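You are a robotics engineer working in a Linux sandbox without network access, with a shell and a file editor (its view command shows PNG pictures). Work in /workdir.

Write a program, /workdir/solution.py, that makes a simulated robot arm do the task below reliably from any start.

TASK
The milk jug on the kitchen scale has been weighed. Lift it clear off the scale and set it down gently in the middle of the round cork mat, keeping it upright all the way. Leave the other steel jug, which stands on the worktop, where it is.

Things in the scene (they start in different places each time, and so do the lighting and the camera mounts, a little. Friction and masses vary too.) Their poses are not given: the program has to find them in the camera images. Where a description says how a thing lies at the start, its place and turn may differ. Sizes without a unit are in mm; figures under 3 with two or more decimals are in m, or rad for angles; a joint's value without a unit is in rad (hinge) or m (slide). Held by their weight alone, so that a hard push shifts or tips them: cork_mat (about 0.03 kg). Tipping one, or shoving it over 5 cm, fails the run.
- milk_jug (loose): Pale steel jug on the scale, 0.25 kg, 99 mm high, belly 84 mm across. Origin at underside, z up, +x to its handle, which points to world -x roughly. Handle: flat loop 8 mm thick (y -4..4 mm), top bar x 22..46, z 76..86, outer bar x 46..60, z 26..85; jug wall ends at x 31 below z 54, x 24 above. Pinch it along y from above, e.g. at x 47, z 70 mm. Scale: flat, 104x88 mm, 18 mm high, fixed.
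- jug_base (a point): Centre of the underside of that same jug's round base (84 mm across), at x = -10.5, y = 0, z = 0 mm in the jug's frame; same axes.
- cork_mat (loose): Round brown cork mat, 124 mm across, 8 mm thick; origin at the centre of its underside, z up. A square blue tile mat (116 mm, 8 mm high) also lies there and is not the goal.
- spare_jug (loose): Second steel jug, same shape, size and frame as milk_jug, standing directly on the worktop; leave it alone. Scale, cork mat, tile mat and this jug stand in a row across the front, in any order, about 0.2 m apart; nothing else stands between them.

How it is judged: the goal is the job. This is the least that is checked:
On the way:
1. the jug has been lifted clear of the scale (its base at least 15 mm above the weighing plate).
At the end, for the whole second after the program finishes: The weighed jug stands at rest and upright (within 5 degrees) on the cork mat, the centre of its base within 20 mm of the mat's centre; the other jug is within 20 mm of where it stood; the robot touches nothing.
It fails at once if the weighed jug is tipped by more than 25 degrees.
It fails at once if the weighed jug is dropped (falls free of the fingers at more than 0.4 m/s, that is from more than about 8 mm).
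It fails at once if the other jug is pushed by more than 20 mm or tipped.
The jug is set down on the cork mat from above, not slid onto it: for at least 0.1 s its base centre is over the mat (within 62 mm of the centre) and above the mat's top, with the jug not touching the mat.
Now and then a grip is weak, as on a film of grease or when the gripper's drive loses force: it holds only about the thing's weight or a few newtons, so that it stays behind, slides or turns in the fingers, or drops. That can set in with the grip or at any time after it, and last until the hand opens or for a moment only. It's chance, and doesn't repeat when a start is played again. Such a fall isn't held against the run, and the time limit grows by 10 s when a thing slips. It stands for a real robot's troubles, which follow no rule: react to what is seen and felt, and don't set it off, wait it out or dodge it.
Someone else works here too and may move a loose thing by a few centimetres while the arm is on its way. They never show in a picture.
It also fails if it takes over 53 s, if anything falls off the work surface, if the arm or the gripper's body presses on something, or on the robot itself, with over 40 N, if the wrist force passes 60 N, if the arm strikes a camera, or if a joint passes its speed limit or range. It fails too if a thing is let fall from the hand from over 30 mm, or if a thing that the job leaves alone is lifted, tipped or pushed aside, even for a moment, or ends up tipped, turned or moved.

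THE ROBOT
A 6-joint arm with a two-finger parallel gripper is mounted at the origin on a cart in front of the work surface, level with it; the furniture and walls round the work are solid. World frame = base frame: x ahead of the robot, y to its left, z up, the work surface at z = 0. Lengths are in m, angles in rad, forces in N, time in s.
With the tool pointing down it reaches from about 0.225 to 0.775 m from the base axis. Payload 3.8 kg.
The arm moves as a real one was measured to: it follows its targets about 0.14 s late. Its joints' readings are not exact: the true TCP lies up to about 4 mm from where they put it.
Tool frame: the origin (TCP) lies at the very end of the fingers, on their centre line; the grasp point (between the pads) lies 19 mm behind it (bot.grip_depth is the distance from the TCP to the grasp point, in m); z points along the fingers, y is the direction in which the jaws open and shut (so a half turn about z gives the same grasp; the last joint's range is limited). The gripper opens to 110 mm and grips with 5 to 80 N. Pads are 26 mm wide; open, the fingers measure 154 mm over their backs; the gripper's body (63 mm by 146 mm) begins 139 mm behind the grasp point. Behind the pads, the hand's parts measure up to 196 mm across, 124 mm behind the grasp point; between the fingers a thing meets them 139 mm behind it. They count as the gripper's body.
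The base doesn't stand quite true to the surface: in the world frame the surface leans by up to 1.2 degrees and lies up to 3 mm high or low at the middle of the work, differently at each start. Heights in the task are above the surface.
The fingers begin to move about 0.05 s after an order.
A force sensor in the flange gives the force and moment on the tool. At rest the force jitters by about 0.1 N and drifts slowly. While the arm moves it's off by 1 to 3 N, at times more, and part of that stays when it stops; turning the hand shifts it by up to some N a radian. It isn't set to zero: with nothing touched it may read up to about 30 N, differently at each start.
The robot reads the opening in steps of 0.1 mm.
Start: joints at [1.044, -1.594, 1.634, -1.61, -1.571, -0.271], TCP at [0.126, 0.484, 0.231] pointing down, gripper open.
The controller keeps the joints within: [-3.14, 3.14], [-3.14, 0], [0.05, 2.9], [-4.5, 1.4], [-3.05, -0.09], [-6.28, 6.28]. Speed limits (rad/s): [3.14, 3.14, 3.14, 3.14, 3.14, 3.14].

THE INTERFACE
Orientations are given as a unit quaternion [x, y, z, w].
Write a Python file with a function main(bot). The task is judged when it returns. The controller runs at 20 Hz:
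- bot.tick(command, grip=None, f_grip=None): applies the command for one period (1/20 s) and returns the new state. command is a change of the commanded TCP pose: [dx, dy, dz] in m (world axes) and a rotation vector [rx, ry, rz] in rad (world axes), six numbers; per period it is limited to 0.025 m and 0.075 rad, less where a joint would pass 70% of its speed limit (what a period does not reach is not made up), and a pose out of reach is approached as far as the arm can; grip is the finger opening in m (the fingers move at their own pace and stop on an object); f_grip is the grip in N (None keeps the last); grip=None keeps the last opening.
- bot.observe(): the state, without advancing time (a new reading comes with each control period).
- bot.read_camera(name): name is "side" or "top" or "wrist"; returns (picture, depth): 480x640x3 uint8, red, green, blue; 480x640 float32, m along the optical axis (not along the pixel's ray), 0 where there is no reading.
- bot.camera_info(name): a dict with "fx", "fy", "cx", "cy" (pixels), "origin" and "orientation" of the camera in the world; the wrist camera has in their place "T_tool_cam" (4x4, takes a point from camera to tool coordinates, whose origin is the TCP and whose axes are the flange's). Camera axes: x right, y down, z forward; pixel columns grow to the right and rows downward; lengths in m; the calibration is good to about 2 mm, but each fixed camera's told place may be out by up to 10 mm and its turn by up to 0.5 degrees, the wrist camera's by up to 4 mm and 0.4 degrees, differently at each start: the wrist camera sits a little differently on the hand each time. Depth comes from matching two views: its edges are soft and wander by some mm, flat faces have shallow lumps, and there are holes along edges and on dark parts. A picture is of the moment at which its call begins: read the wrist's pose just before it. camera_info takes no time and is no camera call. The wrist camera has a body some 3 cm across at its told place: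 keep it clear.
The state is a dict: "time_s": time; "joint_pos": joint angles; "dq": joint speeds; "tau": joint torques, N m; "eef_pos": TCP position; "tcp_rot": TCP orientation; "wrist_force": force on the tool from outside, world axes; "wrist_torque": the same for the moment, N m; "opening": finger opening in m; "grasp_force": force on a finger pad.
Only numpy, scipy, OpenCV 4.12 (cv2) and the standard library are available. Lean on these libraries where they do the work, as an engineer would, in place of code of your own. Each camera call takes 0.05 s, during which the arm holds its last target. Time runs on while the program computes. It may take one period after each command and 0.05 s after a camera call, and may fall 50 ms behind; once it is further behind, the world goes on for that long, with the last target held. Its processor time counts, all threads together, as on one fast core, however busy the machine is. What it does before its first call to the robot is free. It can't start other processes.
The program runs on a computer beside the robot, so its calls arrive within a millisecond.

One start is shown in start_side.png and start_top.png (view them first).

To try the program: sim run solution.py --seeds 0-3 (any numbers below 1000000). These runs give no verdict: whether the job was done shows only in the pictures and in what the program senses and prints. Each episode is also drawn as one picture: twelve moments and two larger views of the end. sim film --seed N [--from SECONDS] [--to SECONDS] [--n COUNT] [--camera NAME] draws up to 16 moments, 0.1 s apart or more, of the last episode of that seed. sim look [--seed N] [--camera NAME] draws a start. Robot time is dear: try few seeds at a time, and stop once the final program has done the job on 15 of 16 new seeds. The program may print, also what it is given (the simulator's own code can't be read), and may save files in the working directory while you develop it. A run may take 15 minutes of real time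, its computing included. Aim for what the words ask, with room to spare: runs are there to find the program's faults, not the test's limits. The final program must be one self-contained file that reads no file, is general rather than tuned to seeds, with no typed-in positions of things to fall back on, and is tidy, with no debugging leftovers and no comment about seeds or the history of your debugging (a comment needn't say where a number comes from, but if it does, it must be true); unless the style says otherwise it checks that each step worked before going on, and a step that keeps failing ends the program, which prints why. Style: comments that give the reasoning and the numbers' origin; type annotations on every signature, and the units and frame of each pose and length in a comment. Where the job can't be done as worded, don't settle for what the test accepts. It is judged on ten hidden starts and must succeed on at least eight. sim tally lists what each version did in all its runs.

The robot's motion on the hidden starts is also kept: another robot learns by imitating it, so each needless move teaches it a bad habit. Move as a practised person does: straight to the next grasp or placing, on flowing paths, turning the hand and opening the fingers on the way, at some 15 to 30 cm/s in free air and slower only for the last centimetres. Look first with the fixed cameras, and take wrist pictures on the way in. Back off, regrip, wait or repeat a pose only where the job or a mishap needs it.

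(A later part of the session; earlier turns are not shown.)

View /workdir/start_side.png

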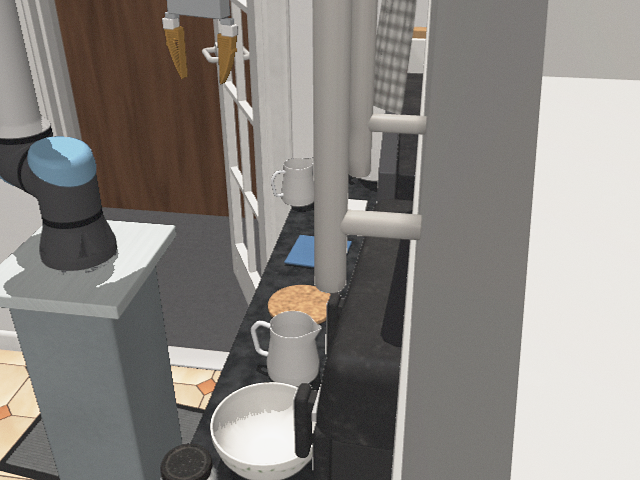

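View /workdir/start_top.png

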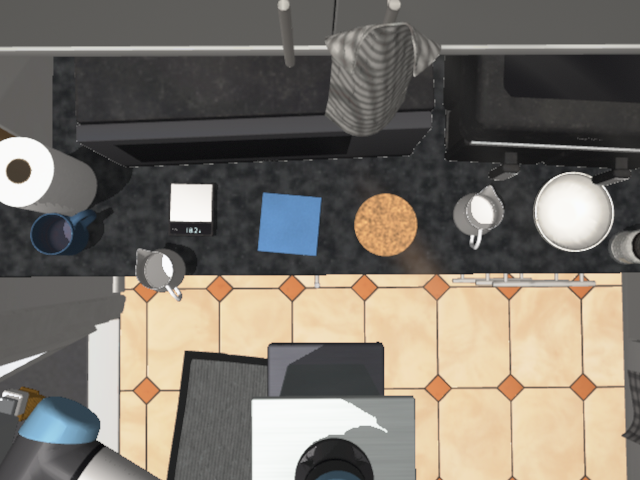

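```bash
cd /workdir; python3 -c "
import sys; sys.path[:0]=['dev']
from u import *
I=[]
for k in (31,46,55,24,35,116,69,41):
    im=cv2.imread(f'pics/look_{k+2}.png')[140:310]; h,s,v=cv2.split(cv2.cvtColor(im,cv2.COLOR_BGR2HSV))
    a=im.copy(); cv2.putText(a,str(k),(5,20),0,.7,(0,255,255),2)
    I+=[a,hm(v,0,150,v>0),hm(s,0,100,v>0)]
cv2.imwrite('m.png',grid(I,3))"
```

View /workdir/m.png

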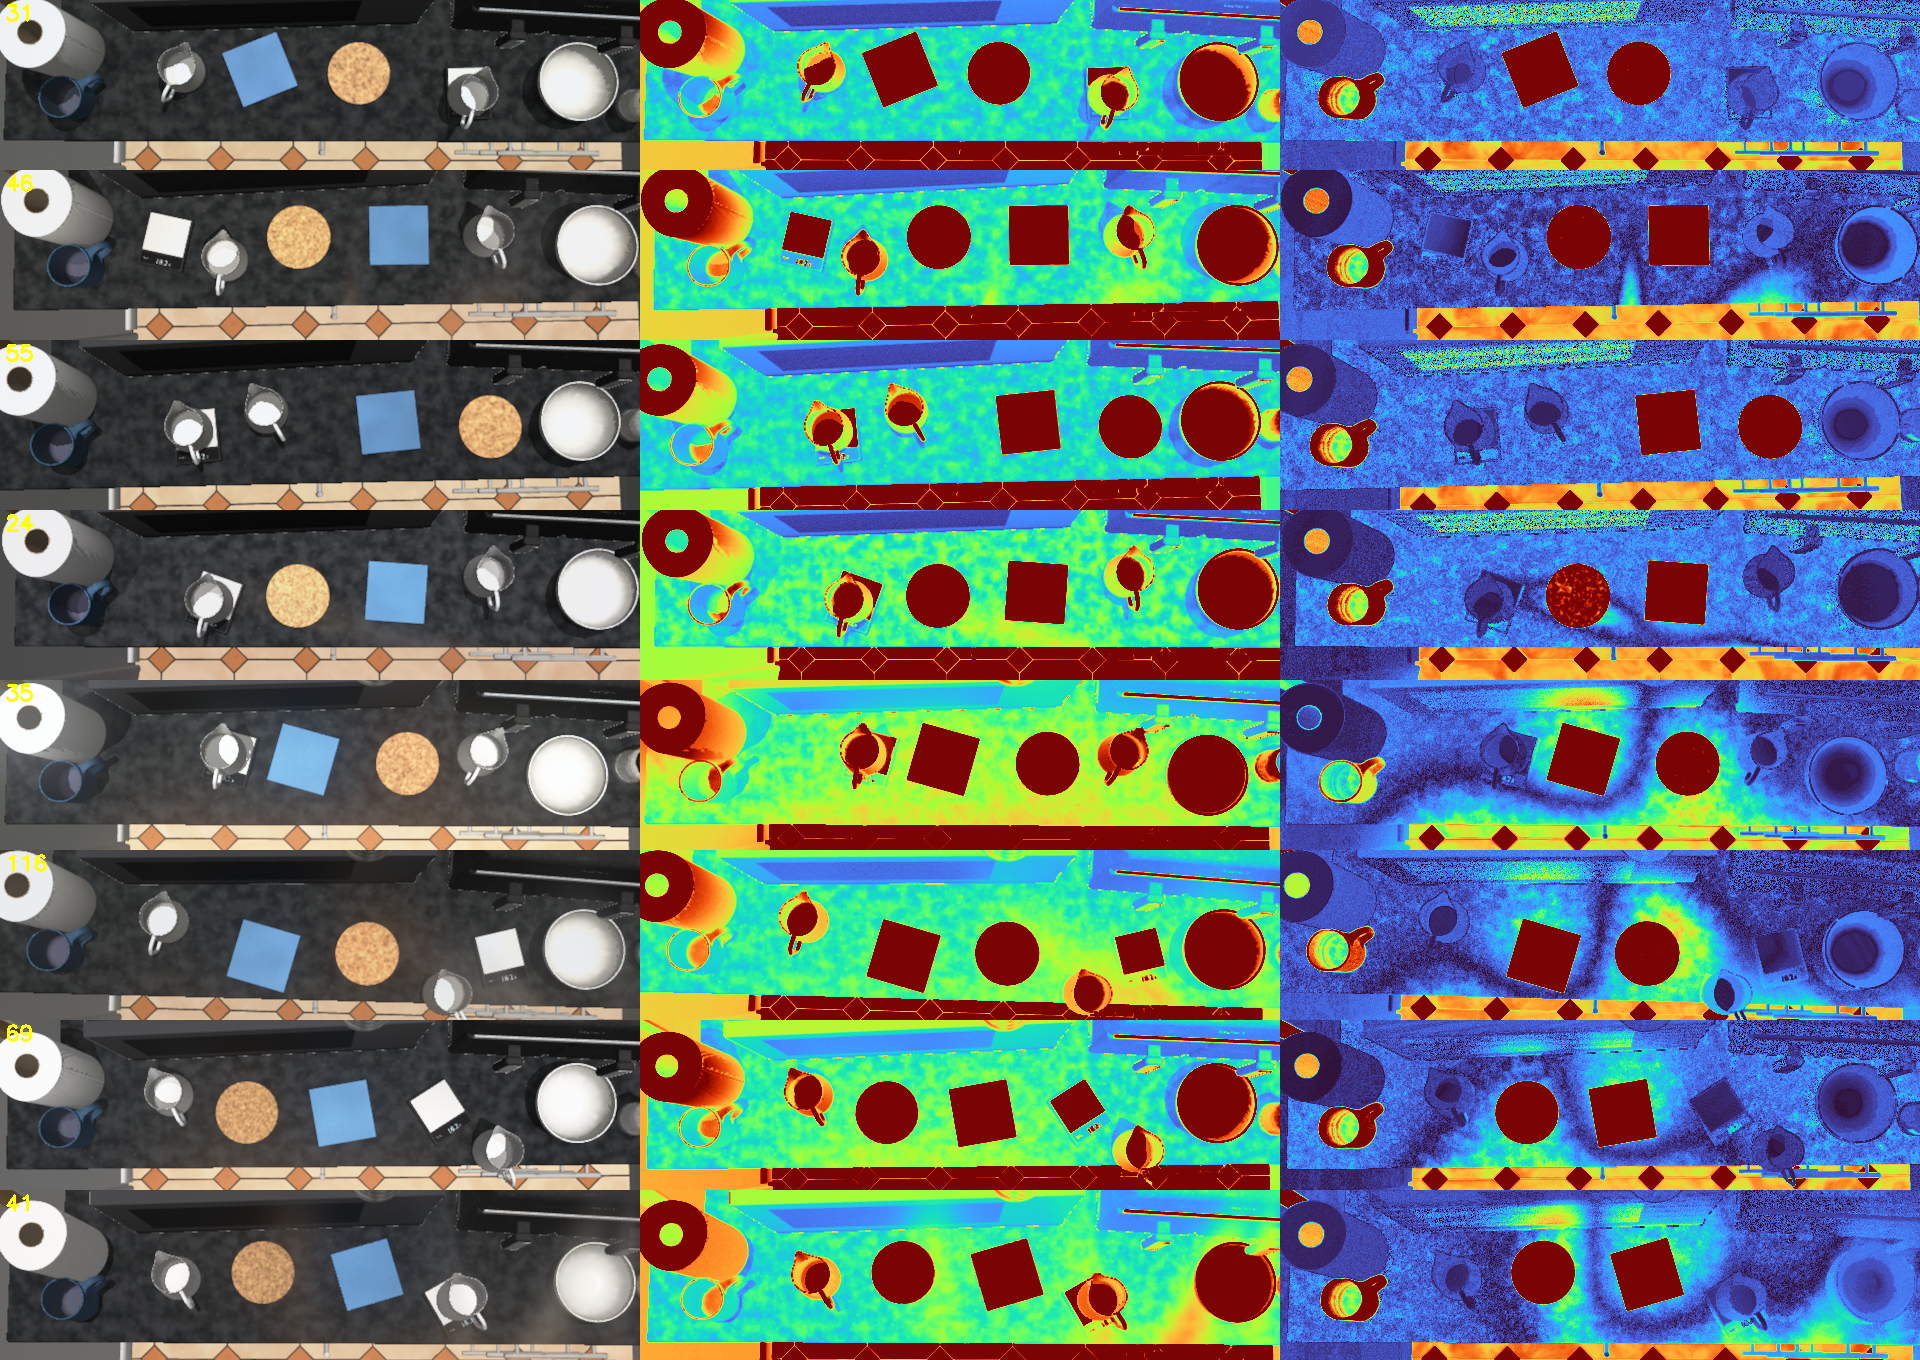

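```bash
cd /workdir; python3 - <<'E'
s=open('solution.py').read()
a=s.index('        # The worktop is nearly black'); b=s.index('    def on_level')
s=s[:a]+'''        self.worktop, shade = self._fit_worktop(value)
        self.height = self.worktop.height(self.points)
        # Steel is colourless and lighter than the dark worktop, though in shadow only just;
        # there its height has to vouch for it. Cork is orange-brown.
        raised = self.valid & (self.height > 0.025)
        self.grey = (saturation < 50) & ((value > shade + 20) | (raised & (value > shade + 5)))
        self.pale = self.valid & self.grey
        self.brown = self.valid & (hue > 5) & (hue < 28) & (saturation > 65) & (value > shade + 15)

    def _fit_worktop(self, value: Array) -> tuple[Worktop, Array]:
        """The worktop's plane, and its brightness at each pixel, which haze makes uneven.

        Fitting the plane in each picture takes out both the base's lean and the camera's.
        """
        points, coarse = self.points[::5, ::5].astype(float), value[::5, ::5].astype(np.float32)
        bare = self.valid[::5, ::5] & (np.abs(points[..., 2]) < 0.035)
        if bare.sum() < 200:
            raise Failure("the camera does not show the worktop")
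        typical = float(np.median(coarse[bare]))
        bare &= coarse < typical + 25
        worktop = Worktop(np.zeros(3))
        for band in (0.035, 0.015, 0.008, 0.005):  # m
            near = bare & (np.abs(worktop.height(points)) < band)
            design = np.c_[points[near, :2], np.ones(near.sum())]
            worktop = Worktop(np.linalg.lstsq(design, points[near, 2], rcond=None)[0].astype(np.float32))
        weight = cv2.GaussianBlur(near.astype(np.float32), (0, 0), 4)
        shade = (cv2.GaussianBlur(coarse * near, (0, 0), 4) + 0.02 * typical) / (weight + 0.02)
        return worktop, cv2.resize(shade, value.shape[::-1])

'''+s[b:]
s=s.replace('''        # The bowl is larger than this; the robot's own cart lies nearer than this.
        if radius * pixel > 0.056 or np.linalg.norm(centre[:2]) < 0.3 or len(heights) < 200:
            continue
''','''        # Too large is the bowl, too near the robot's cart; a cut-off blob cannot be sized.
        if (radius * pixel > 0.056 or np.linalg.norm(centre[:2]) < 0.3 or len(heights) < 200
                or inside[:, [0, -1]].any()):
            continue
''')
s=s.replace("elif high - low >= 0.02 and low < 2 * SCALE_HEIGHT and radius * pixel > 0.037:","elif high - low >= 0.02 and low < 2 * SCALE_HEIGHT and high < JUG_HEIGHT + SCALE_HEIGHT:")
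s=s.replace("            return jugs, scale\n","            return jugs[:2], scale\n")
open('solution.py','w').write(s)
E
export OMP_NUM_THREADS=1 OPENBLAS_NUM_THREADS=1; python3 dev/off.py | grep -v detour; sim run dev/wrap.py --seeds 31; python3 dev/show.py - 0 60
```

```text
dev/fly_1799223143719267585.pkl ['(0.5325 -0.0076 h-0.0010 hd11.0 t1.0)', '(0.5209 0.1196 h-0.0001 hd9.0 t1.0)'] [ 0.494 -0.301  0.004] [ 0.5125817  -0.12564402] 0.046
The scale is empty: taking the jug 0.12 m from it to be the weighed one.
dev/fly_1799223558612509075.pkl ['(0.5167 0.3685 h0.0201 hd8.0 t1.3)', '(0.5002 -0.0751 h0.0027 hd-28.0 t1.3)'] [ 0.501 -0.273  0.009] None 0.037
dev/top_11.pkl ['(0.5149 -0.2642 h0.0211 hd-18.0 t0.8)', '(0.5106 0.3086 h0.0014 hd15.0 t0.8)'] [0.478 0.066 0.009] None 0.032
dev/top_111.pkl ['(0.4398 -0.3107 h0.0027 hd-7.0 t0.7)', '(0.5089 0.1083 h-0.0008 hd27.0 t0.7)'] [ 0.514  0.377 -0.009] [ 0.48617302 -0.20434669] 0.036
The scale is empty: taking the jug 0.12 m from it to be the weighed one.
dev/top_125.pkl ['(0.4623 -0.1272 h0.0030 hd-32.0 t0.7)', '(0.5206 0.1115 h0.0023 hd-31.0 t0.7)'] [0.492 0.304 0.016] [ 0.49256365 -0.00409801] 0.031
The scale is empty: taking the jug 0.12 m from it to be the weighed one.
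dev/top_14.pkl ['(0.5172 0.3238 h-0.0014 hd-6.0 t0.8)', '(0.4257 0.0611 h0.0015 hd68.0 t0.8)'] [ 0.483 -0.189  0.014] [ 0.53291444 -0.01784267] 0.03
The scale is empty: taking the jug 0.13 m from it to be the weighed one.
dev/top_20.pkl ['(0.5084 0.1118 h-0.0025 hd17.0 t1.0)', '(0.4765 0.2469 h0.0010 hd1.0 t1.0)'] [ 0.509 -0.081  0.017] [0.47285364 0.37282337] 0.03
The scale is empty: taking the jug 0.13 m from it to be the weighed one.
dev/top_23.pkl ['(0.4985 -0.2371 h0.0188 hd-11.0 t1.1)', '(0.5242 -0.0728 h0.0010 hd-7.0 t1.1)'] [0.483 0.296 0.007] None 0.03
dev/top_25.pkl ['(0.4920 -0.0245 h0.0170 hd-35.0 t1.2)', '(0.5023 0.1082 h0.0001 hd3.0 t1.2)'] [ 0.479  0.328 -0.006] None 0.028
dev/top_58.pkl ['(0.5177 0.1204 h-0.0008 hd2.0 t0.7)', '(0.5057 -0.1224 h-0.0001 hd-28.0 t0.7)'] [0.515 0.32  0.002] [ 0.51380771 -0.01426329] 0.029
The scale is empty: taking the jug 0.11 m from it to be the weighed one.
dev/top_7.pkl ['(0.5388 -0.2189 h0.0220 hd-36.0 t1.6)', '(0.5130 0.3097 h0.0024 hd-1.0 t1.6)'] [ 0.522 -0.054  0.007] None 0.031
dev/top_85.pkl ['(0.5103 -0.2709 h0.0010 hd-8.0 t0.9)', '(0.4280 0.2265 h0.0005 hd21.0 t0.9)'] [ 0.502 -0.05  -0.001] [0.50379282 0.11969265] 0.031
The scale is empty: taking the jug 0.13 m from it to be the weighed one.
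dev/top_89.pkl ['(0.4814 -0.3691 h0.0218 hd-49.0 t0.9)', '(0.5312 0.3025 h0.0021 hd-26.0 t0.9)'] [ 0.502 -0.098  0.004] None 0.03
seed 31: ran (14.17 s, 0.12 s of it while the program computed)
  peaks (forces smoothed over 0.04 s; joint_speed as a share of its limit): {'wrist_N': 2.67, 'joint_speed': 0.3}; upsets: ['cork_mat was moved 18 mm at 2.5 s']
  printed:
    The fingers did not close on the handle.
    The jug stands 239 mm from the mat's centre, tilted 1.3 deg.
    The fingers did not close on the handle.
    The jug stands 241 mm from the mat's centre, tilted 1.2 deg.
    The fingers did not close on the handle.
    The jug stands 243 mm from the mat's centre, tilted 1.2 deg.
    The fingers did not close on the handle.
    The jug stands 245 mm from the mat's centre, tilted 1.7 deg.
    Stopped: the jug is not on the mat after 4 attempts.
    dev/log_1799223878734.pkl t=12.80
seed 31 drawn, picture: /workdir/pics/film_16_31.png
1 run
2.55 0 0 0 jug [ 497.1 -249.1   24.7] hd-13.0 t2.0 hold [ 169.9 -156.7  147.2] [-0.1 -0.5 21.6] mat [527.8 -24.2   6.6] sp [536. 305.   9.]
2.80 0 0 0 jug [ 497.1 -249.1   24.7] hd-13.0 t2.0 hold [ 130.6 -102.7  140. ] [-0.1 -0.3 14.1] mat [528.1 -23.8   6.4] sp [536. 305.   9.]
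3.05 0 1 1 jug [ 480.6 -254.8   14.8] hd-17.6 t1.2 hold [ 82.1 -50.2 141.6] [-0.6  0.5 11.2] mat [528.4 -23.3   6.4] sp [536. 305.   9.]
3.30 0 1 1 jug [ 480.8 -253.9   14.9] hd-18.6 t1.9 hold [ 52.6 -15.6 128.5] [0.1 0.2 7. ] mat [528.4 -23.1   6.3] sp [536. 305.   9.]
3.55 0 1 2 jug [ 480.9 -254.    15.1] hd-19.2 t1.6 hold [51.9 -1.7 91.7] [0.  0.  3.8] mat [528.5 -23.3   6.6] sp [536. 305.   9.]
3.80 0 1 3 jug [ 480.3 -254.3   15.3] hd-18.2 t1.1 hold [58.2 -1.2 65.5] [0.1 0.1 0. ] mat [528.1 -24.3   6.8] sp [536. 305.   9.]
4.05 0 1 3 jug [ 480.4 -254.5   15.5] hd-18.4 t1.1 hold [59.3 -1.1 53.1] [ 0.1  0.  -0.5] mat [528.  -25.    6.9] sp [536. 305.   9.]
5.40 0 1 1 jug [ 479.6 -256.8   14.9] hd-19.0 t1.3 hold [ 57.7  -2.3 121.3] [ 0.  -0.1  0.6] mat [528.2 -22.8   6.4] sp [536. 305.   9.]
5.50 0 1 1 jug [ 479.8 -256.7   14.8] hd-18.0 t1.3 hold [ 57.8  -3.4 125.3] [ 0.1 -0.1 -0.4] mat [528.3 -23.1   6.4] sp [536. 305.   9.]
5.75 0 1 1 jug [ 479.9 -256.2   14.8] hd-18.8 t1.7 hold [ 57.4  -2.3 121.2] [ 0.5 -0.3  0.1] mat [528.2 -23.1   6.3] sp [536. 305.   9.]
6.00 0 1 2 jug [ 480.  -256.2   14.9] hd-18.7 t1.6 hold [58.3 -0.4 92.1] [ 0.4 -0.2  0.1] mat [528.4 -23.3   6.5] sp [536. 305.   9.]
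6.25 0 1 3 jug [ 479.8 -256.2   15.2] hd-19.2 t1.5 hold [59.2 -0.1 65. ] [0.6 0.  0.5] mat [528.1 -24.4   6.7] sp [536. 305.   9.]
6.50 0 1 3 jug [ 479.9 -257.    15.4] hd-19.0 t1.2 hold [59.6 -0.6 53. ] [-0.  -0.1  0.2] mat [528.2 -24.3   7. ] sp [536. 305.   9.]
7.85 0 1 1 jug [ 479.1 -258.8   14.9] hd-19.0 t1.2 hold [ 57.7  -2.6 121.2] [ 0.1 -0.1 -0. ] mat [528.1 -23.    6.5] sp [536. 305.   9.]
7.95 0 1 1 jug [ 479.3 -258.8   14.8] hd-19.7 t1.7 hold [ 57.   -2.5 125.5] [ 0.3 -0.5  0.6] mat [528.2 -23.    6.4] sp [536. 305.   9.]
8.20 0 1 1 jug [ 479.1 -259.    14.9] hd-19.0 t1.2 hold [ 57.9  -2.  120.4] [ 0.  -0.  -0.1] mat [528.2 -23.    6.4] sp [536. 305.   9.]
8.45 0 1 2 jug [ 479.  -258.4   15. ] hd-19.9 t1.3 hold [58.3  0.1 91.2] [ 0.4 -0.   0.7] mat [528.4 -23.1   6.6] sp [536. 305.   9.]
8.70 0 1 3 jug [ 479.1 -258.7   15.1] hd-20.2 t1.4 hold [59.   0.7 65.1] [ 0.4 -0.1  1. ] mat [528.2 -24.5   6.8] sp [536. 305.   9.]
8.95 0 1 3 jug [ 479.  -259.2   15.4] hd-20.0 t1.1 hold [59.7 -0.3 53. ] [-0.  -0.   0.3] mat [528.  -24.4   6.9] sp [536. 305.   9.]
10.30 0 1 1 jug [ 478.2 -260.7   14.8] hd-20.0 t1.2 hold [ 57.6  -2.4 121.2] [ 0.1 -0.  -0. ] mat [528.1 -23.1   6.5] sp [536. 305.   9.]
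10.40 0 1 1 jug [ 478.7 -261.4   14.9] hd-20.0 t1.2 hold [ 58.4  -2.8 125. ] [ 0.1 -0.   0. ] mat [528.1 -22.8   6.4] sp [536. 305.   9.]
10.65 0 1 1 jug [ 479.3 -261.4   14.7] hd-20.5 t2.1 hold [ 57.2  -1.6 121.4] [ 0.2 -0.9  0.5] mat [528.1 -23.    6.3] sp [536. 305.   9.]
10.90 0 1 2 jug [ 478.3 -261.1   14.9] hd-20.0 t1.2 hold [58.3 -0.6 91.1] [ 0.1 -0.1 -0.1] mat [528.3 -23.    6.6] sp [536. 305.   9.]
11.15 0 1 3 jug [ 478.2 -261.    15.1] hd-20.4 t1.3 hold [58.4 -0.5 64.7] [0.3 0.  0. ] mat [528.  -24.4   6.7] sp [536. 305.   9.]
11.40 0 1 3 jug [ 478.  -261.3   15.3] hd-20.5 t1.1 hold [59.1 -0.2 52.7] [0.1 0.1 0.3] mat [527.9 -24.8   6.9] sp [536. 305.   9.]
12.75 0 1 1 jug [ 477.6 -263.2   14.8] hd-20.5 t1.7 hold [ 57.5  -3.2 121.5] [ 0.4 -0.4 -0. ] mat [528.3 -23.1   6.4] sp [536. 305.   9.]
0.10 [127.1 482.3 230.9] [126.5 483.7 231.1] v1 [0.  0.4 0.2] [0.02 0.09 0.12] 110.5 0.0
0.15 [128.3 479.6 230.6] [126.7 483.3 231.1] v8 [-0.3  0.5 -0.2] [0.07 0.13 0.12] 101.4 0.0
0.20 [130.3 475.  230.1] [127.2 482.2 230.9] v25 [-0.6  1.2  0.4] [0.11 0.15 0.12] 84.6 0.0
0.25 [133.2 468.3 229.3] [128.1 479.9 230.6] v50 [-1.1  1.5 -0.4] [0.16 0.18 0.12] 65.0 0.0
0.30 [136.9 459.6 228.4] [129.8 476.1 230.2] v84 [-1.2  1.3 -0.6] [0.17 0.18 0.12] 52.0 0.0
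0.35 [141.5 449.1 227.2] [132.3 470.5 229.6] v123 [-1.   1.1 -0.9] [0.18 0.17 0.12] 47.5 0.0
0.40 [146.5 437.4 225.8] [135.6 463.  228.7] v164 [-1.9  1.5 -0. ] [0.15 0.18 0.12] 45.8 0.0
0.45 [151.8 425.2 224.4] [139.7 453.9 227.8] v201 [-1.2  0.4  0.2] [0.12 0.15 0.12] 45.3 0.0
0.50 [157.1 412.9 223. ] [144.3 443.4 226.6] v230 [-0.9  0.9 -0.6] [0.08 0.13 0.11] 45.1 0.0
0.55 [162.4 400.5 221.6] [149.3 432.  225.4] v249 [ 0.4  1.  -1. ] [0.02 0.13 0.1 ] 45.0 0.0
0.60 [167.8 388.2 220.2] [154.5 420.2 224.1] v260 [ 0.   0.6 -0.5] [-0.01  0.1   0.08] 45.0 0.0
0.65 [173.1 375.9 218.8] [159.7 408.1 222.8] v265 [-0.1  0.2  0.4] [-0.02  0.1   0.09] 45.0 0.0
0.70 [178.4 363.6 217.4] [165.  395.9 221.4] v268 [ 0.1 -0.1  1.7] [-0.03  0.09  0.09] 45.0 0.0
0.75 [183.7 351.2 216. ] [170.4 383.6 220. ] v269 [0.9 0.1 0.3] [-0.04  0.09  0.05] 45.0 0.0
0.80 [189.  338.9 214.6] [175.7 371.3 218.6] v270 [ 0.5 -0.4 -0.3] [-0.04  0.1   0.07] 45.0 0.0
0.85 [194.4 326.6 213.2] [181.  359.  217.2] v270 [ 0.4 -0.4  0.3] [-0.04  0.09  0.08] 45.0 0.0
0.90 [199.7 314.2 211.8] [186.4 346.7 215.8] v270 [-0.9 -0.4 -0.2] [-0.03  0.1   0.07] 45.0 0.0
0.95 [205.  301.9 210.4] [191.7 334.3 214.4] v270 [0.6 0.  0.6] [-0.05  0.1   0.05] 45.0 0.0
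1.00 [210.3 289.6 209. ] [197. 322. 213.] v270 [0.8 0.4 0.8] [-0.05  0.1   0.06] 45.0 0.0
1.05 [215.7 277.3 207.5] [202.4 309.7 211.5] v270 [ 0.3 -1.1 -0.5] [-0.06  0.1   0.04] 45.0 0.0
1.10 [221.  264.9 206.1] [207.7 297.4 210.1] v270 [ 0.7 -1.   0.2] [-0.05  0.09  0.04] 45.0 0.0
1.15 [226.3 252.6 204.7] [213.  285.1 208.7] v270 [ 0.6 -0.7  0.9] [-0.06  0.1   0.02] 45.0 0.0
1.20 [231.6 240.3 203.3] [218.4 272.7 207.3] v270 [-0.  -1.3  0. ] [-0.05  0.1   0.02] 45.0 0.0
1.25 [237.  228.  201.9] [223.7 260.4 205.8] v270 [-0.1 -0.5  0.2] [-0.07  0.1   0.02] 45.0 0.0
1.30 [242.3 215.6 200.5] [229.  248.1 204.4] v270 [-0.3 -1.1 -1.2] [-0.05  0.09  0.02] 45.0 0.0
1.35 [247.6 203.3 199.1] [234.3 235.8 203. ] v270 [ 0.3 -1.6 -0.2] [-0.06  0.1  -0.  ] 45.0 0.0
1.40 [252.9 191.  197.7] [239.6 223.5 201.6] v270 [ 0.6 -0.6 -0.8] [-0.06  0.1   0.01] 45.0 0.0
1.45 [258.2 178.7 196.3] [245.  211.2 200.1] v270 [-0.1 -0.4 -0.5] [-0.08  0.11 -0.  ] 45.0 0.0
1.50 [263.6 166.3 194.9] [250.3 198.9 198.7] v269 [ 0.9 -0.4 -0.9] [-0.07  0.1  -0.01] 45.0 0.0
1.55 [268.9 154.  193.5] [255.6 186.6 197.3] v269 [ 0.2 -1.2 -1.1] [-0.07  0.1  -0.01] 45.0 0.0
1.60 [274.2 141.7 192.1] [260.9 174.3 195.9] v269 [ 0.8 -1.9 -0.6] [-0.07  0.11 -0.01] 45.0 0.0
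1.65 [279.5 129.4 190.7] [266.3 162.1 194.5] v269 [ 0.7 -2.1  0.4] [-0.08  0.11 -0.03] 45.0 0.0
1.70 [284.9 117.  189.3] [271.6 149.8 193. ] v269 [ 0.6 -2.1  0.9] [-0.08  0.11 -0.04] 45.0 0.0
1.75 [290.2 104.7 187.8] [276.9 137.5 191.6] v269 [ 0.9 -2.1  1.1] [-0.09  0.1  -0.05] 45.0 0.0
1.80 [295.5  92.4 186.4] [282.2 125.2 190.2] v269 [ 0.2 -1.4  1.1] [-0.08  0.11 -0.05] 45.0 0.0
1.85 [300.8  80.  185. ] [287.6 112.9 188.8] v270 [ 1.8 -1.5  0.4] [-0.08  0.08 -0.05] 45.0 0.0
1.90 [306.2  67.7 183.6] [292.9 100.6 187.4] v269 [ 0.8 -0.5 -0.1] [-0.07  0.11 -0.05] 45.0 0.0
1.95 [311.5  55.4 182.2] [298.2  88.3 186. ] v269 [ 0.6 -1.2  0. ] [-0.09  0.1  -0.07] 45.0 0.0
2.00 [316.8  43.1 180.8] [303.5  76.  184.6] v269 [ 0.3 -1.4  0.4] [-0.08  0.11 -0.07] 45.0 0.0
2.05 [322.1  30.7 179.4] [308.8  63.7 183.2] v270 [ 1.1 -1.6 -0.9] [-0.1   0.12 -0.09] 45.0 0.0
2.10 [327.4  18.4 178. ] [314.1  51.4 181.8] v270 [ 0.7 -1.7 -1. ] [-0.09  0.1  -0.07] 45.0 0.0
2.15 [332.8   6.1 176.6] [319.4  39.  180.4] v270 [ 0.6 -0.8 -1. ] [-0.1   0.11 -0.1 ] 45.0 0.0
2.20 [338.1  -6.2 175.2] [324.7  26.7 179. ] v270 [ 0.2 -1.4 -1.5] [-0.08  0.12 -0.1 ] 45.0 0.0
2.25 [343.4 -18.6 173.8] [330.   14.4 177.6] v270 [-0.3 -1.2 -0.5] [-0.1   0.13 -0.11] 45.0 0.0
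2.30 [348.7 -30.9 172.4] [335.3   2.1 176.2] v270 [-0.1 -1.8 -0.1] [-0.1   0.12 -0.1 ] 45.0 0.0
2.35 [354.1 -43.2 171. ] [340.6 -10.3 174.8] v270 [ 0.3 -1.6  0.9] [-0.1   0.11 -0.13] 45.0 0.0
2.40 [359.4 -55.5 169.6] [345.9 -22.6 173.4] v270 [ 0.  -1.4  0.4] [-0.1   0.12 -0.12] 45.0 0.0
2.45 [364.7 -67.9 168.2] [351.2 -34.9 172.1] v270 [ 0.2 -1.7 -0.6] [-0.1   0.12 -0.13] 45.0 0.0
2.50 [370.  -80.2 166.7] [356.5 -47.3 170.7] v270 [-0.  -1.4 -0.3] [-0.1   0.13 -0.14] 45.0 0.0
2.55 [378.  -98.7 164.6] [361.9 -59.7 169.3] v272 [-0.2 -0.9 -0.1] [ 0.05  0.21 -0.14] 45.0 0.0
2.65 [ 386.  -117.2  162.5] [372.6 -84.9 166.4] v276 [ 0.6 -2.  -0.5] [-0.12  0.15 -0.16] 45.0 0.0
2.70 [ 391.3 -129.5  161.1] [377.4 -95.9 165.1] v242 [ 0.4 -0.4 -0.4] [ 0.05  0.2  -0.14] 45.0 0.0
2.75 [ 396.6 -141.8  159.7] [ 382.8 -108.3  163.8] v272 [ 1.3 -1.9  0.1] [-0.1   0.13 -0.15] 45.0 0.0
2.80 [ 404.6 -160.3  157.6] [ 388.2 -121.   162.4] v277 [-0. -2. -1.] [ 0.05  0.21 -0.16] 45.0 0.0
2.90 [ 412.6 -178.8  155.5] [ 399.1 -146.5  159.4] v279 [-0.5 -2.7 -1. ] [-0.13  0.15 -0.17] 45.0 0.0
2.95 [ 417.9 -191.   154. ] [ 403.9 -157.6  158.1] v242 [ 0.5 -1.4 -1. ] [ 0.04  0.21 -0.17] 45.0 0.0
3.00 [ 422.9 -202.6  152.2] [ 409.3 -170.   156.8] v272 [ 0.2 -2.3  0.5] [-0.12  0.13 -0.18] 45.0 0.0
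3.05 [ 429.3 -217.5  148.2] [ 414.7 -182.4  155.3] v273 [-0.1 -1.8 -0.8] [-0.05  0.18 -0.19] 45.0 0.0
3.20 [ 433.7 -228.   141.8] [ 426.7 -211.5  149.3] v213 [ 0.1 -3.   0.1] [-0.13  0.18 -0.19] 45.0 0.0
3.25 [ 435.5 -235.   129.7] [ 429.3 -217.1  147.2] v130 [-0.5 -1.8  2.7] [ 0.03  0.17 -0.19] 45.0 0.0
3.30 [ 433.9 -236.3  118.8] [ 432.  -223.9  142.3] v176 [ 0.  -4.2  2.3] [-0.24  0.01 -0.2 ] 45.0 0.0
3.40 [ 431.  -236.4  107.6] [ 433.5 -232.6  126.9] v178 [-0.1 -3.8 -0.7] [-0.24  0.08 -0.2 ] 45.0 0.0
3.45 [ 428.9 -236.3  100.7] [ 433.1 -234.7  120.2] v139 [ 0.4 -3.5  1.6] [-0.25  0.04 -0.21] 45.0 0.0
3.50 [ 427.  -236.1   94.5] [ 431.8 -235.6  112.8] v151 [ 0.3 -3.5 -0.7] [-0.16  0.11 -0.21] 45.0 0.0
3.55 [ 424.9 -235.8   86.6] [ 430.  -236.   105.6] v149 [ 0.6 -3.2  0.2] [-0.12  0.12 -0.21] 45.0 0.0
3.65 [ 423.8 -235.4   80.4] [ 426.5 -235.8   92.9] v132 [-0.6 -3.  -1. ] [-0.07  0.19 -0.21] 45.0 0.0
3.70 [ 423.6 -235.1   76.9] [ 425.5 -235.7   88.3] v94 [ 0.1 -3.2  0.5] [-0.11  0.12 -0.21] 45.0 0.0
3.75 [ 423.5 -235.    73.9] [ 424.7 -235.5   83.8] v91 [ 0.1 -2.1  0.4] [-0.1   0.15 -0.22] 45.0 0.0
3.80 [ 423.6 -234.8   70.2] [ 424.1 -235.3   79.8] v81 [-0.4 -3.2  0.4] [-0.08  0.15 -0.22] 45.0 0.0
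3.90 [ 423.6 -234.8   67.5] [ 423.6 -234.9   73.3] v65 [ 0.3 -2.5 -0.5] [-0.09  0.14 -0.21] 45.0 0.0
3.95 [ 423.5 -234.9   66.3] [ 423.6 -234.9   71.1] v44 [-0.6 -2.8  0.1] [-0.1   0.11 -0.23] 45.0 0.0
4.00 [ 423.4 -235.    65.6] [ 423.6 -234.9   69.2] v39 [ 0.4 -2.9  0.5] [-0.1   0.1  -0.21] 45.0 0.0
4.05 [ 423.2 -235.3   65.3] [ 423.5 -234.9   67.7] v31 [ 0.3 -3.2 -0.2] [-0.09  0.12 -0.2 ] 45.0 0.0
4.15 [ 423.  -235.6   65.3] [ 423.2 -235.1   65.9] v18 [-0.1 -2.7 -0.1] [-0.1   0.12 -0.22] 45.0 0.0
4.20 [ 422.9 -235.7   65.3] [ 423.1 -235.2   65.6] v8 [-0.  -3.1  0.2] [-0.1   0.12 -0.21] 35.8 0.0
4.25 [ 422.8 -235.8   65.4] [ 423.  -235.4   65.4] v5 [ 0.2 -3.   0.2] [-0.12  0.12 -0.2 ] 19.1 0.0
4.30 [ 422.9 -235.8   65.4] [ 423.  -235.5   65.4] v3 [-0.4 -4.2  0. ] [-0.52  0.31 -0.18] 6.7 2.0
4.35 [ 422.9 -235.8   65.5] [ 422.9 -235.6   65.4] v1 [-0.1 -3.1 -0.1] [-0.18  0.18 -0.25] 3.7 70.0
4.45 [ 422.9 -235.8   65.5] [ 422.9 -235.7   65.4] v2 [ 0.5 -3.3 -0.7] [-0.14  0.03 -0.23] 3.7 70.0
4.50 [ 422.9 -235.8   65.6] [ 422.9 -235.7   65.4] v1 [-0.1 -2.7  0.3] [-0.11  0.13 -0.22] 12.9 0.0
4.55 [ 422.9 -235.8   65.6] [ 422.9 -235.8   65.5] v2 [ 0.1 -2.9  0.6] [-0.09  0.1  -0.22] 29.6 0.0
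4.60 [ 422.9 -235.8   65.8] [ 422.9 -235.8   65.5] v1 [-0.4 -3.   0.1] [-0.09  0.1  -0.22] 39.7 0.0
4.65 [ 422.9 -235.8   66.5] [ 422.9 -235.8   65.6] v1 [ 0.1 -3.3  0.1] [-0.09  0.12 -0.22] 43.2 0.0
4.70 [ 422.9 -235.8   68.2] [ 422.9 -235.7   65.8] v5 [ 0.4 -3.   0. ] [-0.11  0.1  -0.22] 44.4 0.0
4.75 [ 422.9 -235.8   71.2] [ 422.9 -235.7   66.5] v14 [-0.1 -2.8 -0.6] [-0.11  0.11 -0.21] 44.8 0.0
4.80 [ 422.9 -235.8   75.6] [ 422.8 -235.7   68. ] v29 [-0.  -2.7 -0.9] [-0.08  0.12 -0.21] 44.9 0.0
4.85 [ 422.9 -235.8   81.2] [ 422.8 -235.7   70.4] v49 [ 0.2 -2.6 -1.3] [-0.09  0.11 -0.22] 45.0 0.0
4.90 [ 422.9 -235.8   88. ] [ 422.8 -235.7   74. ] v72 [-0.  -2.2 -0.8] [-0.11  0.13 -0.22] 45.0 0.0
4.95 [ 422.9 -235.8   95.6] [ 422.8 -235.7   78.8] v97 [ 0.  -1.6 -1.1] [-0.1   0.13 -0.21] 45.0 0.0
5.00 [ 422.9 -235.8  103.6] [ 422.9 -235.7   84.8] v119 [-0.3 -2.  -1.5] [-0.1   0.13 -0.21] 45.0 0.0
5.05 [ 422.9 -235.8  111.5] [ 422.9 -235.8   91.6] v136 [ 0.2 -2.5 -0.9] [-0.09  0.12 -0.22] 45.0 0.0
5.10 [ 422.9 -235.8  119. ] [ 423.  -235.8   98.9] v147 [-0.3 -2.3 -1.4] [-0.1   0.12 -0.21] 45.0 0.0
5.15 [ 422.9 -235.8  125.6] [ 423.  -235.9  106.5] v151 [ 0.1 -3.3 -1.2] [-0.09  0.12 -0.21] 45.0 0.0
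5.20 [ 422.9 -235.8  131.1] [ 423.1 -235.9  113.9] v148 [ 0.3 -3.4 -0.8] [-0.09  0.13 -0.23] 45.0 0.0
5.25 [ 422.9 -235.8  135.3] [ 423.1 -236.   120.7] v136 [-0.2 -3.9 -0.5] [-0.09  0.13 -0.23] 45.0 0.0
5.30 [ 422.9 -235.8  138.1] [ 423.1 -236.   126.6] v119 [-0.3 -2.9 -0. ] [-0.1   0.13 -0.22] 45.0 0.0
5.35 [ 422.9 -235.8  139.7] [ 423.1 -236.   131.4] v96 [ 0.  -3.4  0.5] [-0.08  0.12 -0.22] 45.0 0.0
5.40 [ 422.9 -235.8  140.4] [ 423.1 -236.   135.1] v72 [-0.1 -3.3  0.8] [-0.09  0.12 -0.21] 45.0 0.0
5.50 [ 422.9 -236.   139.8] [ 423.1 -235.9  139. ] v39 [ 0.  -2.9  0.4] [-0.08  0.12 -0.23] 45.0 0.0
5.60 [ 422.7 -236.4  137. ] [ 423.  -236.   139.7] v8 [-0.1 -2.8  0. ] [-0.08  0.11 -0.21] 45.0 0.0
5.65 [ 422.6 -236.7  133.6] [ 423.  -236.2  139.1] v12 [ 0.2 -2.4  0.7] [-0.08  0.11 -0.21] 45.0 0.0
5.70 [ 422.5 -237.   128.8] [ 422.9 -236.4  137.4] v35 [ 0.4 -3.   1. ] [-0.08  0.12 -0.21] 45.0 0.0
5.75 [ 422.4 -237.5  119.3] [ 422.8 -236.7  134.6] v57 [ 0.1 -2.9  1.9] [-0.07  0.12 -0.21] 45.0 0.0
5.85 [ 422.3 -237.8  108.3] [ 422.5 -237.2  125. ] v96 [-0.8 -2.6  0.3] [-0.05  0.17 -0.23] 45.0 0.0
5.90 [ 422.3 -237.9  101. ] [ 422.6 -237.6  119.7] v106 [-1.  -3.   1.1] [-0.12  0.1  -0.21] 45.0 0.0
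5.95 [ 422.3 -237.8   94.4] [ 422.6 -237.8  112.9] v136 [-0.9 -3.2  0.1] [-0.12  0.11 -0.21] 45.0 0.0
6.00 [ 422.4 -237.6   86.1] [ 422.5 -237.9  105.8] v142 [-0.1 -3.4  0.7] [-0.1   0.12 -0.22] 45.0 0.0
6.10 [ 422.5 -237.4   79.7] [ 422.3 -237.6   92.6] v132 [ 0.2 -2.2 -1.3] [-0.05  0.16 -0.21] 45.0 0.0
6.15 [ 422.5 -237.3   76.2] [ 422.4 -237.6   87.9] v95 [ 0.3 -2.8 -0.2] [-0.13  0.1  -0.21] 45.0 0.0
6.20 [ 422.6 -237.2   73.2] [ 422.5 -237.5   83.3] v92 [ 0.3 -3.4 -0.3] [-0.08  0.13 -0.22] 45.0 0.0
6.25 [ 422.6 -237.2   69.6] [ 422.5 -237.4   79.2] v82 [ 0.5 -2.9 -0. ] [-0.1   0.12 -0.22] 45.0 0.0
6.35 [ 422.6 -237.2   67. ] [ 422.5 -237.2   72.7] v65 [ 0.1 -2.8 -0.7] [-0.09  0.12 -0.21] 45.0 0.0
6.40 [ 422.6 -237.1   66. ] [ 422.5 -237.2   70.5] v44 [ 0.2 -2.7  0.3] [-0.1   0.1  -0.21] 45.0 0.0
6.45 [ 422.6 -237.1   65.4] [ 422.6 -237.2   68.7] v37 [-0.1 -2.7  0.1] [-0.1   0.11 -0.22] 45.0 0.0
6.50 [ 422.6 -236.9   65.1] [ 422.6 -237.1   67.2] v30 [-0.1 -2.7 -0.6] [-0.1   0.13 -0.22] 45.0 0.0
6.60 [ 422.6 -236.9   65.2] [ 422.6 -237.    65.7] v15 [ 0.  -2.8  0.1] [-0.1   0.11 -0.21] 45.0 0.0
6.65 [ 422.6 -237.    65.3] [ 422.6 -236.9   65.4] v6 [ 0.1 -3.   0.1] [-0.09  0.12 -0.23] 35.8 0.0
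6.70 [ 422.6 -237.1   65.3] [ 422.6 -236.9   65.3] v2 [-0.1 -3.   0.4] [-0.11  0.12 -0.21] 19.1 0.0
6.75 [ 422.6 -237.2   65.4] [ 422.6 -237.    65.3] v1 [-0.3 -3.5 -0.5] [-0.46  0.27 -0.2 ] 6.7 1.9
6.80 [ 422.6 -237.4   65.4] [ 422.6 -237.    65.3] v1 [-0.1 -3.3 -0.5] [-0.16  0.17 -0.24] 3.7 70.0
6.90 [ 422.6 -237.7   65.5] [ 422.6 -237.3   65.3] v3 [ 0.  -3.  -0.7] [-0.11  0.12 -0.23] 3.7 70.0
6.95 [ 422.7 -237.7   65.5] [ 422.6 -237.4   65.4] v2 [-0.3 -3.   0.5] [-0.09  0.12 -0.23] 12.9 0.0
7.00 [ 422.7 -237.8   65.5] [ 422.6 -237.5   65.4] v3 [-0.1 -2.8  0.4] [-0.11  0.11 -0.21] 29.6 0.0
7.05 [ 422.7 -237.8   65.7] [ 422.6 -237.6   65.5] v2 [ 0.1 -2.8  0.2] [-0.1   0.12 -0.22] 39.7 0.0
7.10 [ 422.7 -237.8   66.4] [ 422.6 -237.7   65.5] v2 [-0.1 -3.   0.3] [-0.11  0.12 -0.22] 43.2 0.0
7.15 [ 422.7 -237.8   68.2] [ 422.6 -237.7   65.8] v5 [-0.1 -2.7 -0.3] [-0.1   0.11 -0.23] 44.4 0.0
7.20 [ 422.7 -237.8   71.2] [ 422.6 -237.7   66.4] v14 [ 0.3 -2.8 -0.1] [-0.1   0.11 -0.21] 44.8 0.0
7.25 [ 422.7 -237.8   75.5] [ 422.6 -237.7   67.9] v29 [ 0.2 -2.5 -0.5] [-0.1   0.11 -0.21] 44.9 0.0
7.30 [ 422.7 -237.8   81.2] [ 422.5 -237.6   70.3] v49 [-0.2 -3.  -0.8] [-0.11  0.13 -0.22] 45.0 0.0
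7.35 [ 422.7 -237.8   88. ] [ 422.5 -237.6   73.9] v72 [-0.1 -2.3 -0.7] [-0.09  0.11 -0.22] 45.0 0.0
7.40 [ 422.7 -237.8   95.5] [ 422.5 -237.7   78.8] v96 [ 0.2 -2.3 -0.9] [-0.1   0.13 -0.22] 45.0 0.0
7.45 [ 422.7 -237.8  103.5] [ 422.6 -237.7   84.7] v119 [ 0.  -2.3 -0.8] [-0.1   0.13 -0.21] 45.0 0.0
7.50 [ 422.7 -237.8  111.4] [ 422.6 -237.8   91.5] v136 [ 0.  -2.2 -0.8] [-0.09  0.12 -0.22] 45.0 0.0
7.55 [ 422.7 -237.8  118.9] [ 422.7 -237.8   98.9] v147 [ 0.1 -2.4 -0.7] [-0.09  0.12 -0.22] 45.0 0.0
7.60 [ 422.7 -237.8  125.6] [ 422.8 -237.9  106.4] v151 [ 0.6 -2.4 -0.2] [-0.09  0.13 -0.21] 45.0 0.0
7.65 [ 422.7 -237.8  131.1] [ 422.8 -237.9  113.8] v148 [ 1.  -3.3  0.7] [-0.09  0.11 -0.21] 45.0 0.0
7.70 [ 422.7 -237.8  135.2] [ 422.8 -237.9  120.6] v136 [-0.4 -3.1 -0. ] [-0.1   0.13 -0.23] 45.0 0.0
7.75 [ 422.7 -237.8  138.1] [ 422.9 -238.   126.5] v119 [-0.2 -2.4  0.2] [-0.1   0.12 -0.21] 45.0 0.0
7.80 [ 422.7 -237.8  139.7] [ 422.9 -238.   131.4] v96 [ 0.3 -3.2  0.3] [-0.11  0.11 -0.21] 45.0 0.0
7.85 [ 422.7 -237.8  140.3] [ 422.8 -237.9  135. ] v72 [-0.1 -2.9  0.1] [-0.09  0.13 -0.22] 45.0 0.0
7.95 [ 422.6 -238.   139.6] [ 422.8 -237.9  138.9] v39 [ 0.  -3.   0.3] [-0.08  0.12 -0.21] 45.0 0.0
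8.05 [ 422.4 -238.4  136.7] [ 422.7 -238.   139.6] v7 [ 0.1 -2.4  0.3] [-0.09  0.13 -0.21] 45.0 0.0
8.10 [ 422.3 -238.6  133.2] [ 422.7 -238.1  139. ] v13 [ 0.2 -2.4  0.3] [-0.08  0.12 -0.21] 45.0 0.0
8.15 [ 422.2 -238.9  128.3] [ 422.5 -238.3  137.1] v37 [-0.4 -2.7  1. ] [-0.08  0.12 -0.21] 45.0 0.0
8.20 [ 422.1 -239.2  118.6] [ 422.5 -238.6  134.2] v59 [-0.6 -3.3  1.8] [-0.07  0.14 -0.21] 45.0 0.0
8.30 [ 422.  -239.3  107.5] [ 422.2 -239.   124.3] v99 [-0.8 -2.4  0.7] [-0.07  0.17 -0.21] 45.0 0.0
8.35 [ 422.  -239.3  100.3] [ 422.3 -239.3  119. ] v107 [-0.1 -3.2  0.9] [-0.12  0.1  -0.23] 45.0 0.0
8.40 [ 422.  -239.4   93.9] [ 422.3 -239.4  112.2] v136 [ 0.1 -3.2  0.1] [-0.1   0.12 -0.22] 45.0 0.0
8.45 [ 422.  -239.5   85.8] [ 422.2 -239.4  105.1] v141 [-0.2 -3.1  0.4] [-0.1   0.12 -0.22] 45.0 0.0
8.55 [ 421.9 -239.6   79.5] [ 421.9 -239.3   92.1] v130 [-0.9 -2.9 -0.9] [-0.08  0.15 -0.22] 45.0 0.0
8.60 [ 421.9 -239.6   76.1] [ 422.  -239.5   87.5] v93 [ 0.5 -3.4  0.8] [-0.11  0.1  -0.22] 45.0 0.0
8.65 [ 421.9 -239.4   73.2] [ 421.9 -239.5   83. ] v90 [-0.1 -2.8 -0.4] [-0.1   0.11 -0.23] 45.0 0.0
8.70 [ 421.9 -239.1   69.6] [ 421.9 -239.5   79. ] v79 [-0.1 -3.4 -0.1] [-0.1   0.13 -0.21] 45.0 0.0
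8.80 [ 422.  -238.7   67.1] [ 421.9 -239.2   72.7] v63 [-0.2 -2.5 -0.5] [-0.09  0.13 -0.22] 45.0 0.0
8.85 [ 422.1 -238.5   66. ] [ 421.9 -239.    70.6] v43 [-0.1 -2.8  0.2] [-0.12  0.1  -0.2 ] 45.0 0.0
8.90 [ 422.1 -238.4   65.4] [ 422.  -238.9   68.7] v37 [-0.1 -2.6  0.5] [-0.1   0.1  -0.22] 45.0 0.0
8.95 [ 422.2 -238.3   65.2] [ 422.  -238.6   67.3] v30 [-0.  -3.1  0.3] [-0.1   0.12 -0.22] 45.0 0.0
9.05 [ 422.2 -238.4   65.2] [ 422.1 -238.4   65.7] v16 [-0.3 -2.9  0.2] [-0.09  0.1  -0.23] 45.0 0.0
9.10 [ 422.2 -238.4   65.2] [ 422.1 -238.3   65.4] v6 [-0.1 -2.9  0.1] [-0.09  0.12 -0.22] 35.8 0.0
9.15 [ 422.2 -238.5   65.3] [ 422.2 -238.4   65.3] v2 [ 0.  -3.2 -0.1] [-0.09  0.11 -0.21] 19.1 0.0
9.20 [ 422.2 -238.6   65.3] [ 422.2 -238.4   65.3] v1 [ 0.1 -3.4 -0.4] [-0.42  0.24 -0.19] 6.7 2.0
9.25 [ 422.2 -238.8   65.3] [ 422.2 -238.5   65.3] v1 [-0.1 -3.2 -0.2] [-0.16  0.18 -0.25] 3.7 70.0
9.35 [ 422.1 -238.9   65.4] [ 422.2 -238.7   65.3] v2 [ 0.4 -3.3 -0.7] [-0.13  0.07 -0.23] 3.7 70.0
9.40 [ 422.1 -239.    65.4] [ 422.1 -238.7   65.3] v2 [ 0.2 -3.1  0.3] [-0.1   0.12 -0.22] 12.9 0.0
9.45 [ 422.1 -239.    65.4] [ 422.1 -238.8   65.4] v2 [ 0.1 -2.9  0.6] [-0.1   0.12 -0.24] 29.6 0.0
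9.50 [ 422.1 -239.    65.6] [ 422.1 -238.9   65.4] v1 [ 0.1 -3.   0.3] [-0.1   0.12 -0.21] 39.7 0.0
9.55 [ 422.1 -239.    66.4] [ 422.1 -238.9   65.4] v1 [-0.  -2.9  0.2] [-0.09  0.13 -0.21] 43.2 0.0
9.60 [ 422.1 -239.    68.1] [ 422.1 -238.9   65.7] v5 [ 0.  -2.9 -0.2] [-0.1   0.12 -0.21] 44.4 0.0
9.65 [ 422.1 -239.    71.1] [ 422.1 -238.9   66.4] v14 [-0.4 -2.7 -0.6] [-0.1   0.1  -0.21] 44.8 0.0
9.70 [ 422.1 -239.    75.4] [ 422.  -238.9   67.8] v29 [-0.6 -2.9 -1.3] [-0.1   0.13 -0.23] 44.9 0.0
9.75 [ 422.1 -239.    81.1] [ 422.  -238.9   70.3] v49 [-0.1 -2.9 -1.5] [-0.09  0.12 -0.22] 45.0 0.0
9.80 [ 422.1 -239.    87.9] [ 422.  -238.9   73.9] v72 [ 0.2 -3.7 -1.3] [-0.09  0.13 -0.22] 45.0 0.0
9.85 [ 422.1 -239.    95.5] [ 422.  -238.9   78.7] v96 [ 0.5 -2.7 -1.1] [-0.1   0.13 -0.22] 45.0 0.0
9.90 [ 422.1 -239.   103.4] [ 422.1 -238.9   84.6] v119 [ 0.7 -2.9 -1.2] [-0.09  0.13 -0.22] 45.0 0.0
9.95 [ 422.1 -239.   111.3] [ 422.1 -239.    91.4] v136 [-0.2 -3.3 -0.7] [-0.1   0.13 -0.21] 45.0 0.0
10.00 [ 422.1 -239.   118.8] [ 422.2 -239.    98.8] v147 [ 0.6 -2.6 -0.7] [-0.09  0.12 -0.22] 45.0 0.0
10.05 [ 422.1 -239.   125.5] [ 422.2 -239.1  106.3] v151 [ 0.1 -2.2  0.3] [-0.09  0.13 -0.21] 45.0 0.0
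10.10 [ 422.1 -239.   131. ] [ 422.3 -239.1  113.7] v147 [-0.6 -2.7  0. ] [-0.1   0.13 -0.23] 45.0 0.0
10.15 [ 422.1 -239.   135.2] [ 422.3 -239.2  120.5] v136 [-0.2 -2.9  1.1] [-0.11  0.11 -0.22] 45.0 0.0
10.20 [ 422.1 -239.   138. ] [ 422.3 -239.2  126.5] v119 [-0.9 -2.7  0. ] [-0.09  0.13 -0.22] 45.0 0.0
10.25 [ 422.1 -239.   139.6] [ 422.3 -239.2  131.3] v96 [-0.6 -2.2  0.5] [-0.1   0.12 -0.22] 45.0 0.0
10.30 [ 422.1 -239.   140.3] [ 422.3 -239.2  134.9] v72 [-0.4 -2.6  0.5] [-0.07  0.14 -0.23] 45.0 0.0
10.40 [ 422.  -239.2  139.5] [ 422.3 -239.1  138.8] v39 [-0.1 -2.7 -0. ] [-0.08  0.14 -0.24] 45.0 0.0
10.50 [ 421.8 -239.5  136.6] [ 422.2 -239.2  139.5] v7 [ 0.3 -3.1 -0. ] [-0.11  0.11 -0.22] 45.0 0.0
10.55 [ 421.7 -239.8  133. ] [ 422.1 -239.3  138.9] v13 [-0.2 -3.   0.3] [-0.08  0.12 -0.22] 45.0 0.0
10.60 [ 421.6 -240.1  128.1] [ 422.  -239.5  137. ] v37 [-0.5 -2.4  0.3] [-0.07  0.13 -0.23] 45.0 0.0
10.65 [ 421.5 -240.5  118.4] [ 421.9 -239.8  134.1] v59 [-0.3 -2.9  1.1] [-0.08  0.13 -0.23] 45.0 0.0
10.75 [ 421.6 -240.8  107.3] [ 421.6 -240.2  124.2] v99 [-0.  -2.3 -0. ] [-0.07  0.18 -0.22] 45.0 0.0
10.80 [ 421.7 -240.8  100.1] [ 421.8 -240.6  118.8] v108 [-0.2 -2.7  1.9] [-0.13  0.1  -0.23] 45.0 0.0
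10.85 [ 421.9 -240.9   93.6] [ 421.8 -240.8  112. ] v136 [ 0.2 -3.2  0.6] [-0.1   0.12 -0.21] 45.0 0.0
10.90 [ 422.2 -240.8   85.5] [ 421.9 -240.9  104.9] v142 [-0.3 -2.9 -0.3] [-0.09  0.14 -0.22] 45.0 0.0
11.00 [ 422.4 -240.8   79.2] [ 422.  -240.7   91.9] v130 [-1.3 -3.2 -0.5] [-0.08  0.15 -0.22] 45.0 0.0
11.05 [ 422.4 -240.7   75.9] [ 422.2 -240.8   87.2] v93 [ 0.1 -3.5  0. ] [-0.12  0.11 -0.22] 45.0 0.0
11.10 [ 422.3 -240.7   73. ] [ 422.3 -240.8   82.8] v90 [-0.4 -2.6 -0.2] [-0.1   0.1  -0.22] 45.0 0.0
11.15 [ 422.1 -240.8   69.4] [ 422.3 -240.8   78.8] v80 [-0.5 -3.3 -0. ] [-0.09  0.11 -0.23] 45.0 0.0
11.25 [ 421.8 -240.8   66.9] [ 422.1 -240.7   72.5] v63 [-0.1 -3.2 -0.3] [-0.07  0.13 -0.21] 45.0 0.0
11.30 [ 421.6 -240.7   65.9] [ 422.  -240.7   70.3] v42 [-0.3 -3.2  0.2] [-0.1   0.1  -0.23] 45.0 0.0
11.35 [ 421.5 -240.7   65.3] [ 421.9 -240.8   68.5] v36 [ 0.4 -3.2  0.2] [-0.12  0.11 -0.22] 45.0 0.0
11.40 [ 421.5 -240.6   65.1] [ 421.7 -240.7   67.1] v28 [ 0.1 -3.2  0.3] [-0.1   0.12 -0.22] 45.0 0.0
11.50 [ 421.4 -240.5   65.1] [ 421.5 -240.6   65.6] v15 [ 0.1 -3.1  0.1] [-0.1   0.13 -0.22] 45.0 0.0
11.55 [ 421.4 -240.5   65.2] [ 421.5 -240.6   65.3] v6 [-0.  -2.9  0.1] [-0.11  0.12 -0.22] 35.8 0.0
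11.60 [ 421.4 -240.5   65.2] [ 421.4 -240.5   65.2] v3 [-0.  -3.1  0.3] [-0.11  0.1  -0.22] 19.1 0.0
11.65 [ 421.4 -240.5   65.2] [ 421.4 -240.5   65.2] v1 [-0.9 -4.6  0.2] [-0.5   0.33 -0.22] 6.7 1.8
11.70 [ 421.3 -240.5   65.3] [ 421.4 -240.4   65.2] v1 [-0.3 -3.1  0.1] [-0.18  0.17 -0.25] 3.7 70.0
11.80 [ 421.3 -240.5   65.4] [ 421.4 -240.5   65.2] v1 [ 0.2 -2.8 -0.4] [-0.15  0.03 -0.24] 3.7 70.0
11.85 [ 421.3 -240.6   65.4] [ 421.3 -240.5   65.3] v1 [-0.2 -2.7  0.6] [-0.11  0.13 -0.22] 12.9 0.0
11.90 [ 421.3 -240.6   65.4] [ 421.3 -240.5   65.3] v1 [ 0.2 -2.8  0.7] [-0.1   0.11 -0.21] 29.6 0.0
11.95 [ 421.3 -240.6   65.6] [ 421.3 -240.5   65.3] v1 [ 0.  -3.   0.3] [-0.1   0.11 -0.22] 39.7 0.0
12.00 [ 421.3 -240.6   66.3] [ 421.3 -240.5   65.4] v1 [-0.  -2.9  0.1] [-0.1   0.12 -0.23] 43.2 0.0
12.05 [ 421.3 -240.6   68. ] [ 421.2 -240.5   65.6] v5 [ 0.1 -2.9 -0.2] [-0.11  0.11 -0.22] 44.4 0.0
12.10 [ 421.3 -240.6   71. ] [ 421.2 -240.5   66.3] v14 [ 0.2 -3.1 -0.1] [-0.1   0.11 -0.22] 44.8 0.0
12.15 [ 421.3 -240.6   75.4] [ 421.2 -240.5   67.8] v29 [-0.2 -2.7 -0.7] [-0.1   0.11 -0.21] 44.9 0.0
12.20 [ 421.3 -240.6   81. ] [ 421.2 -240.4   70.2] v49 [-0.9 -3.1 -1.2] [-0.09  0.12 -0.22] 45.0 0.0
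12.25 [ 421.3 -240.6   87.9] [ 421.1 -240.4   73.8] v72 [ 0.  -2.8 -1.7] [-0.09  0.12 -0.22] 45.0 0.0
12.30 [ 421.3 -240.6   95.4] [ 421.2 -240.5   78.7] v97 [ 0.9 -2.9 -1.7] [-0.09  0.12 -0.22] 45.0 0.0
12.35 [ 421.3 -240.6  103.4] [ 421.2 -240.5   84.6] v118 [-0.2 -2.4 -1.8] [-0.09  0.12 -0.22] 45.0 0.0
12.40 [ 421.3 -240.6  111.3] [ 421.3 -240.6   91.4] v136 [-0.4 -2.5 -1.5] [-0.11  0.13 -0.22] 45.0 0.0
12.45 [ 421.3 -240.6  118.8] [ 421.3 -240.6   98.7] v147 [ 0.1 -2.2 -1.4] [-0.1   0.13 -0.21] 45.0 0.0
12.50 [ 421.3 -240.6  125.5] [ 421.4 -240.7  106.3] v151 [ 0.1 -3.1 -1.1] [-0.1   0.13 -0.22] 45.0 0.0
12.55 [ 421.3 -240.6  131. ] [ 421.4 -240.7  113.7] v147 [-0.2 -2.4 -1.1] [-0.1   0.12 -0.22] 45.0 0.0
12.60 [ 421.3 -240.6  135.1] [ 421.5 -240.8  120.5] v136 [-0.  -2.3 -0.5] [-0.11  0.12 -0.22] 45.0 0.0
12.65 [ 421.3 -240.6  138. ] [ 421.5 -240.8  126.4] v119 [ 0.  -3.   0.5] [-0.1   0.12 -0.21] 45.0 0.0
12.70 [ 421.3 -240.6  139.5] [ 421.5 -240.8  131.3] v96 [ 0.  -2.8  0.3] [-0.08  0.12 -0.21] 45.0 0.0
12.75 [ 421.3 -240.6  140.2] [ 421.5 -240.7  134.9] v72 [-0.4 -2.6  0.7] [-0.09  0.11 -0.23] 45.0 0.0
```

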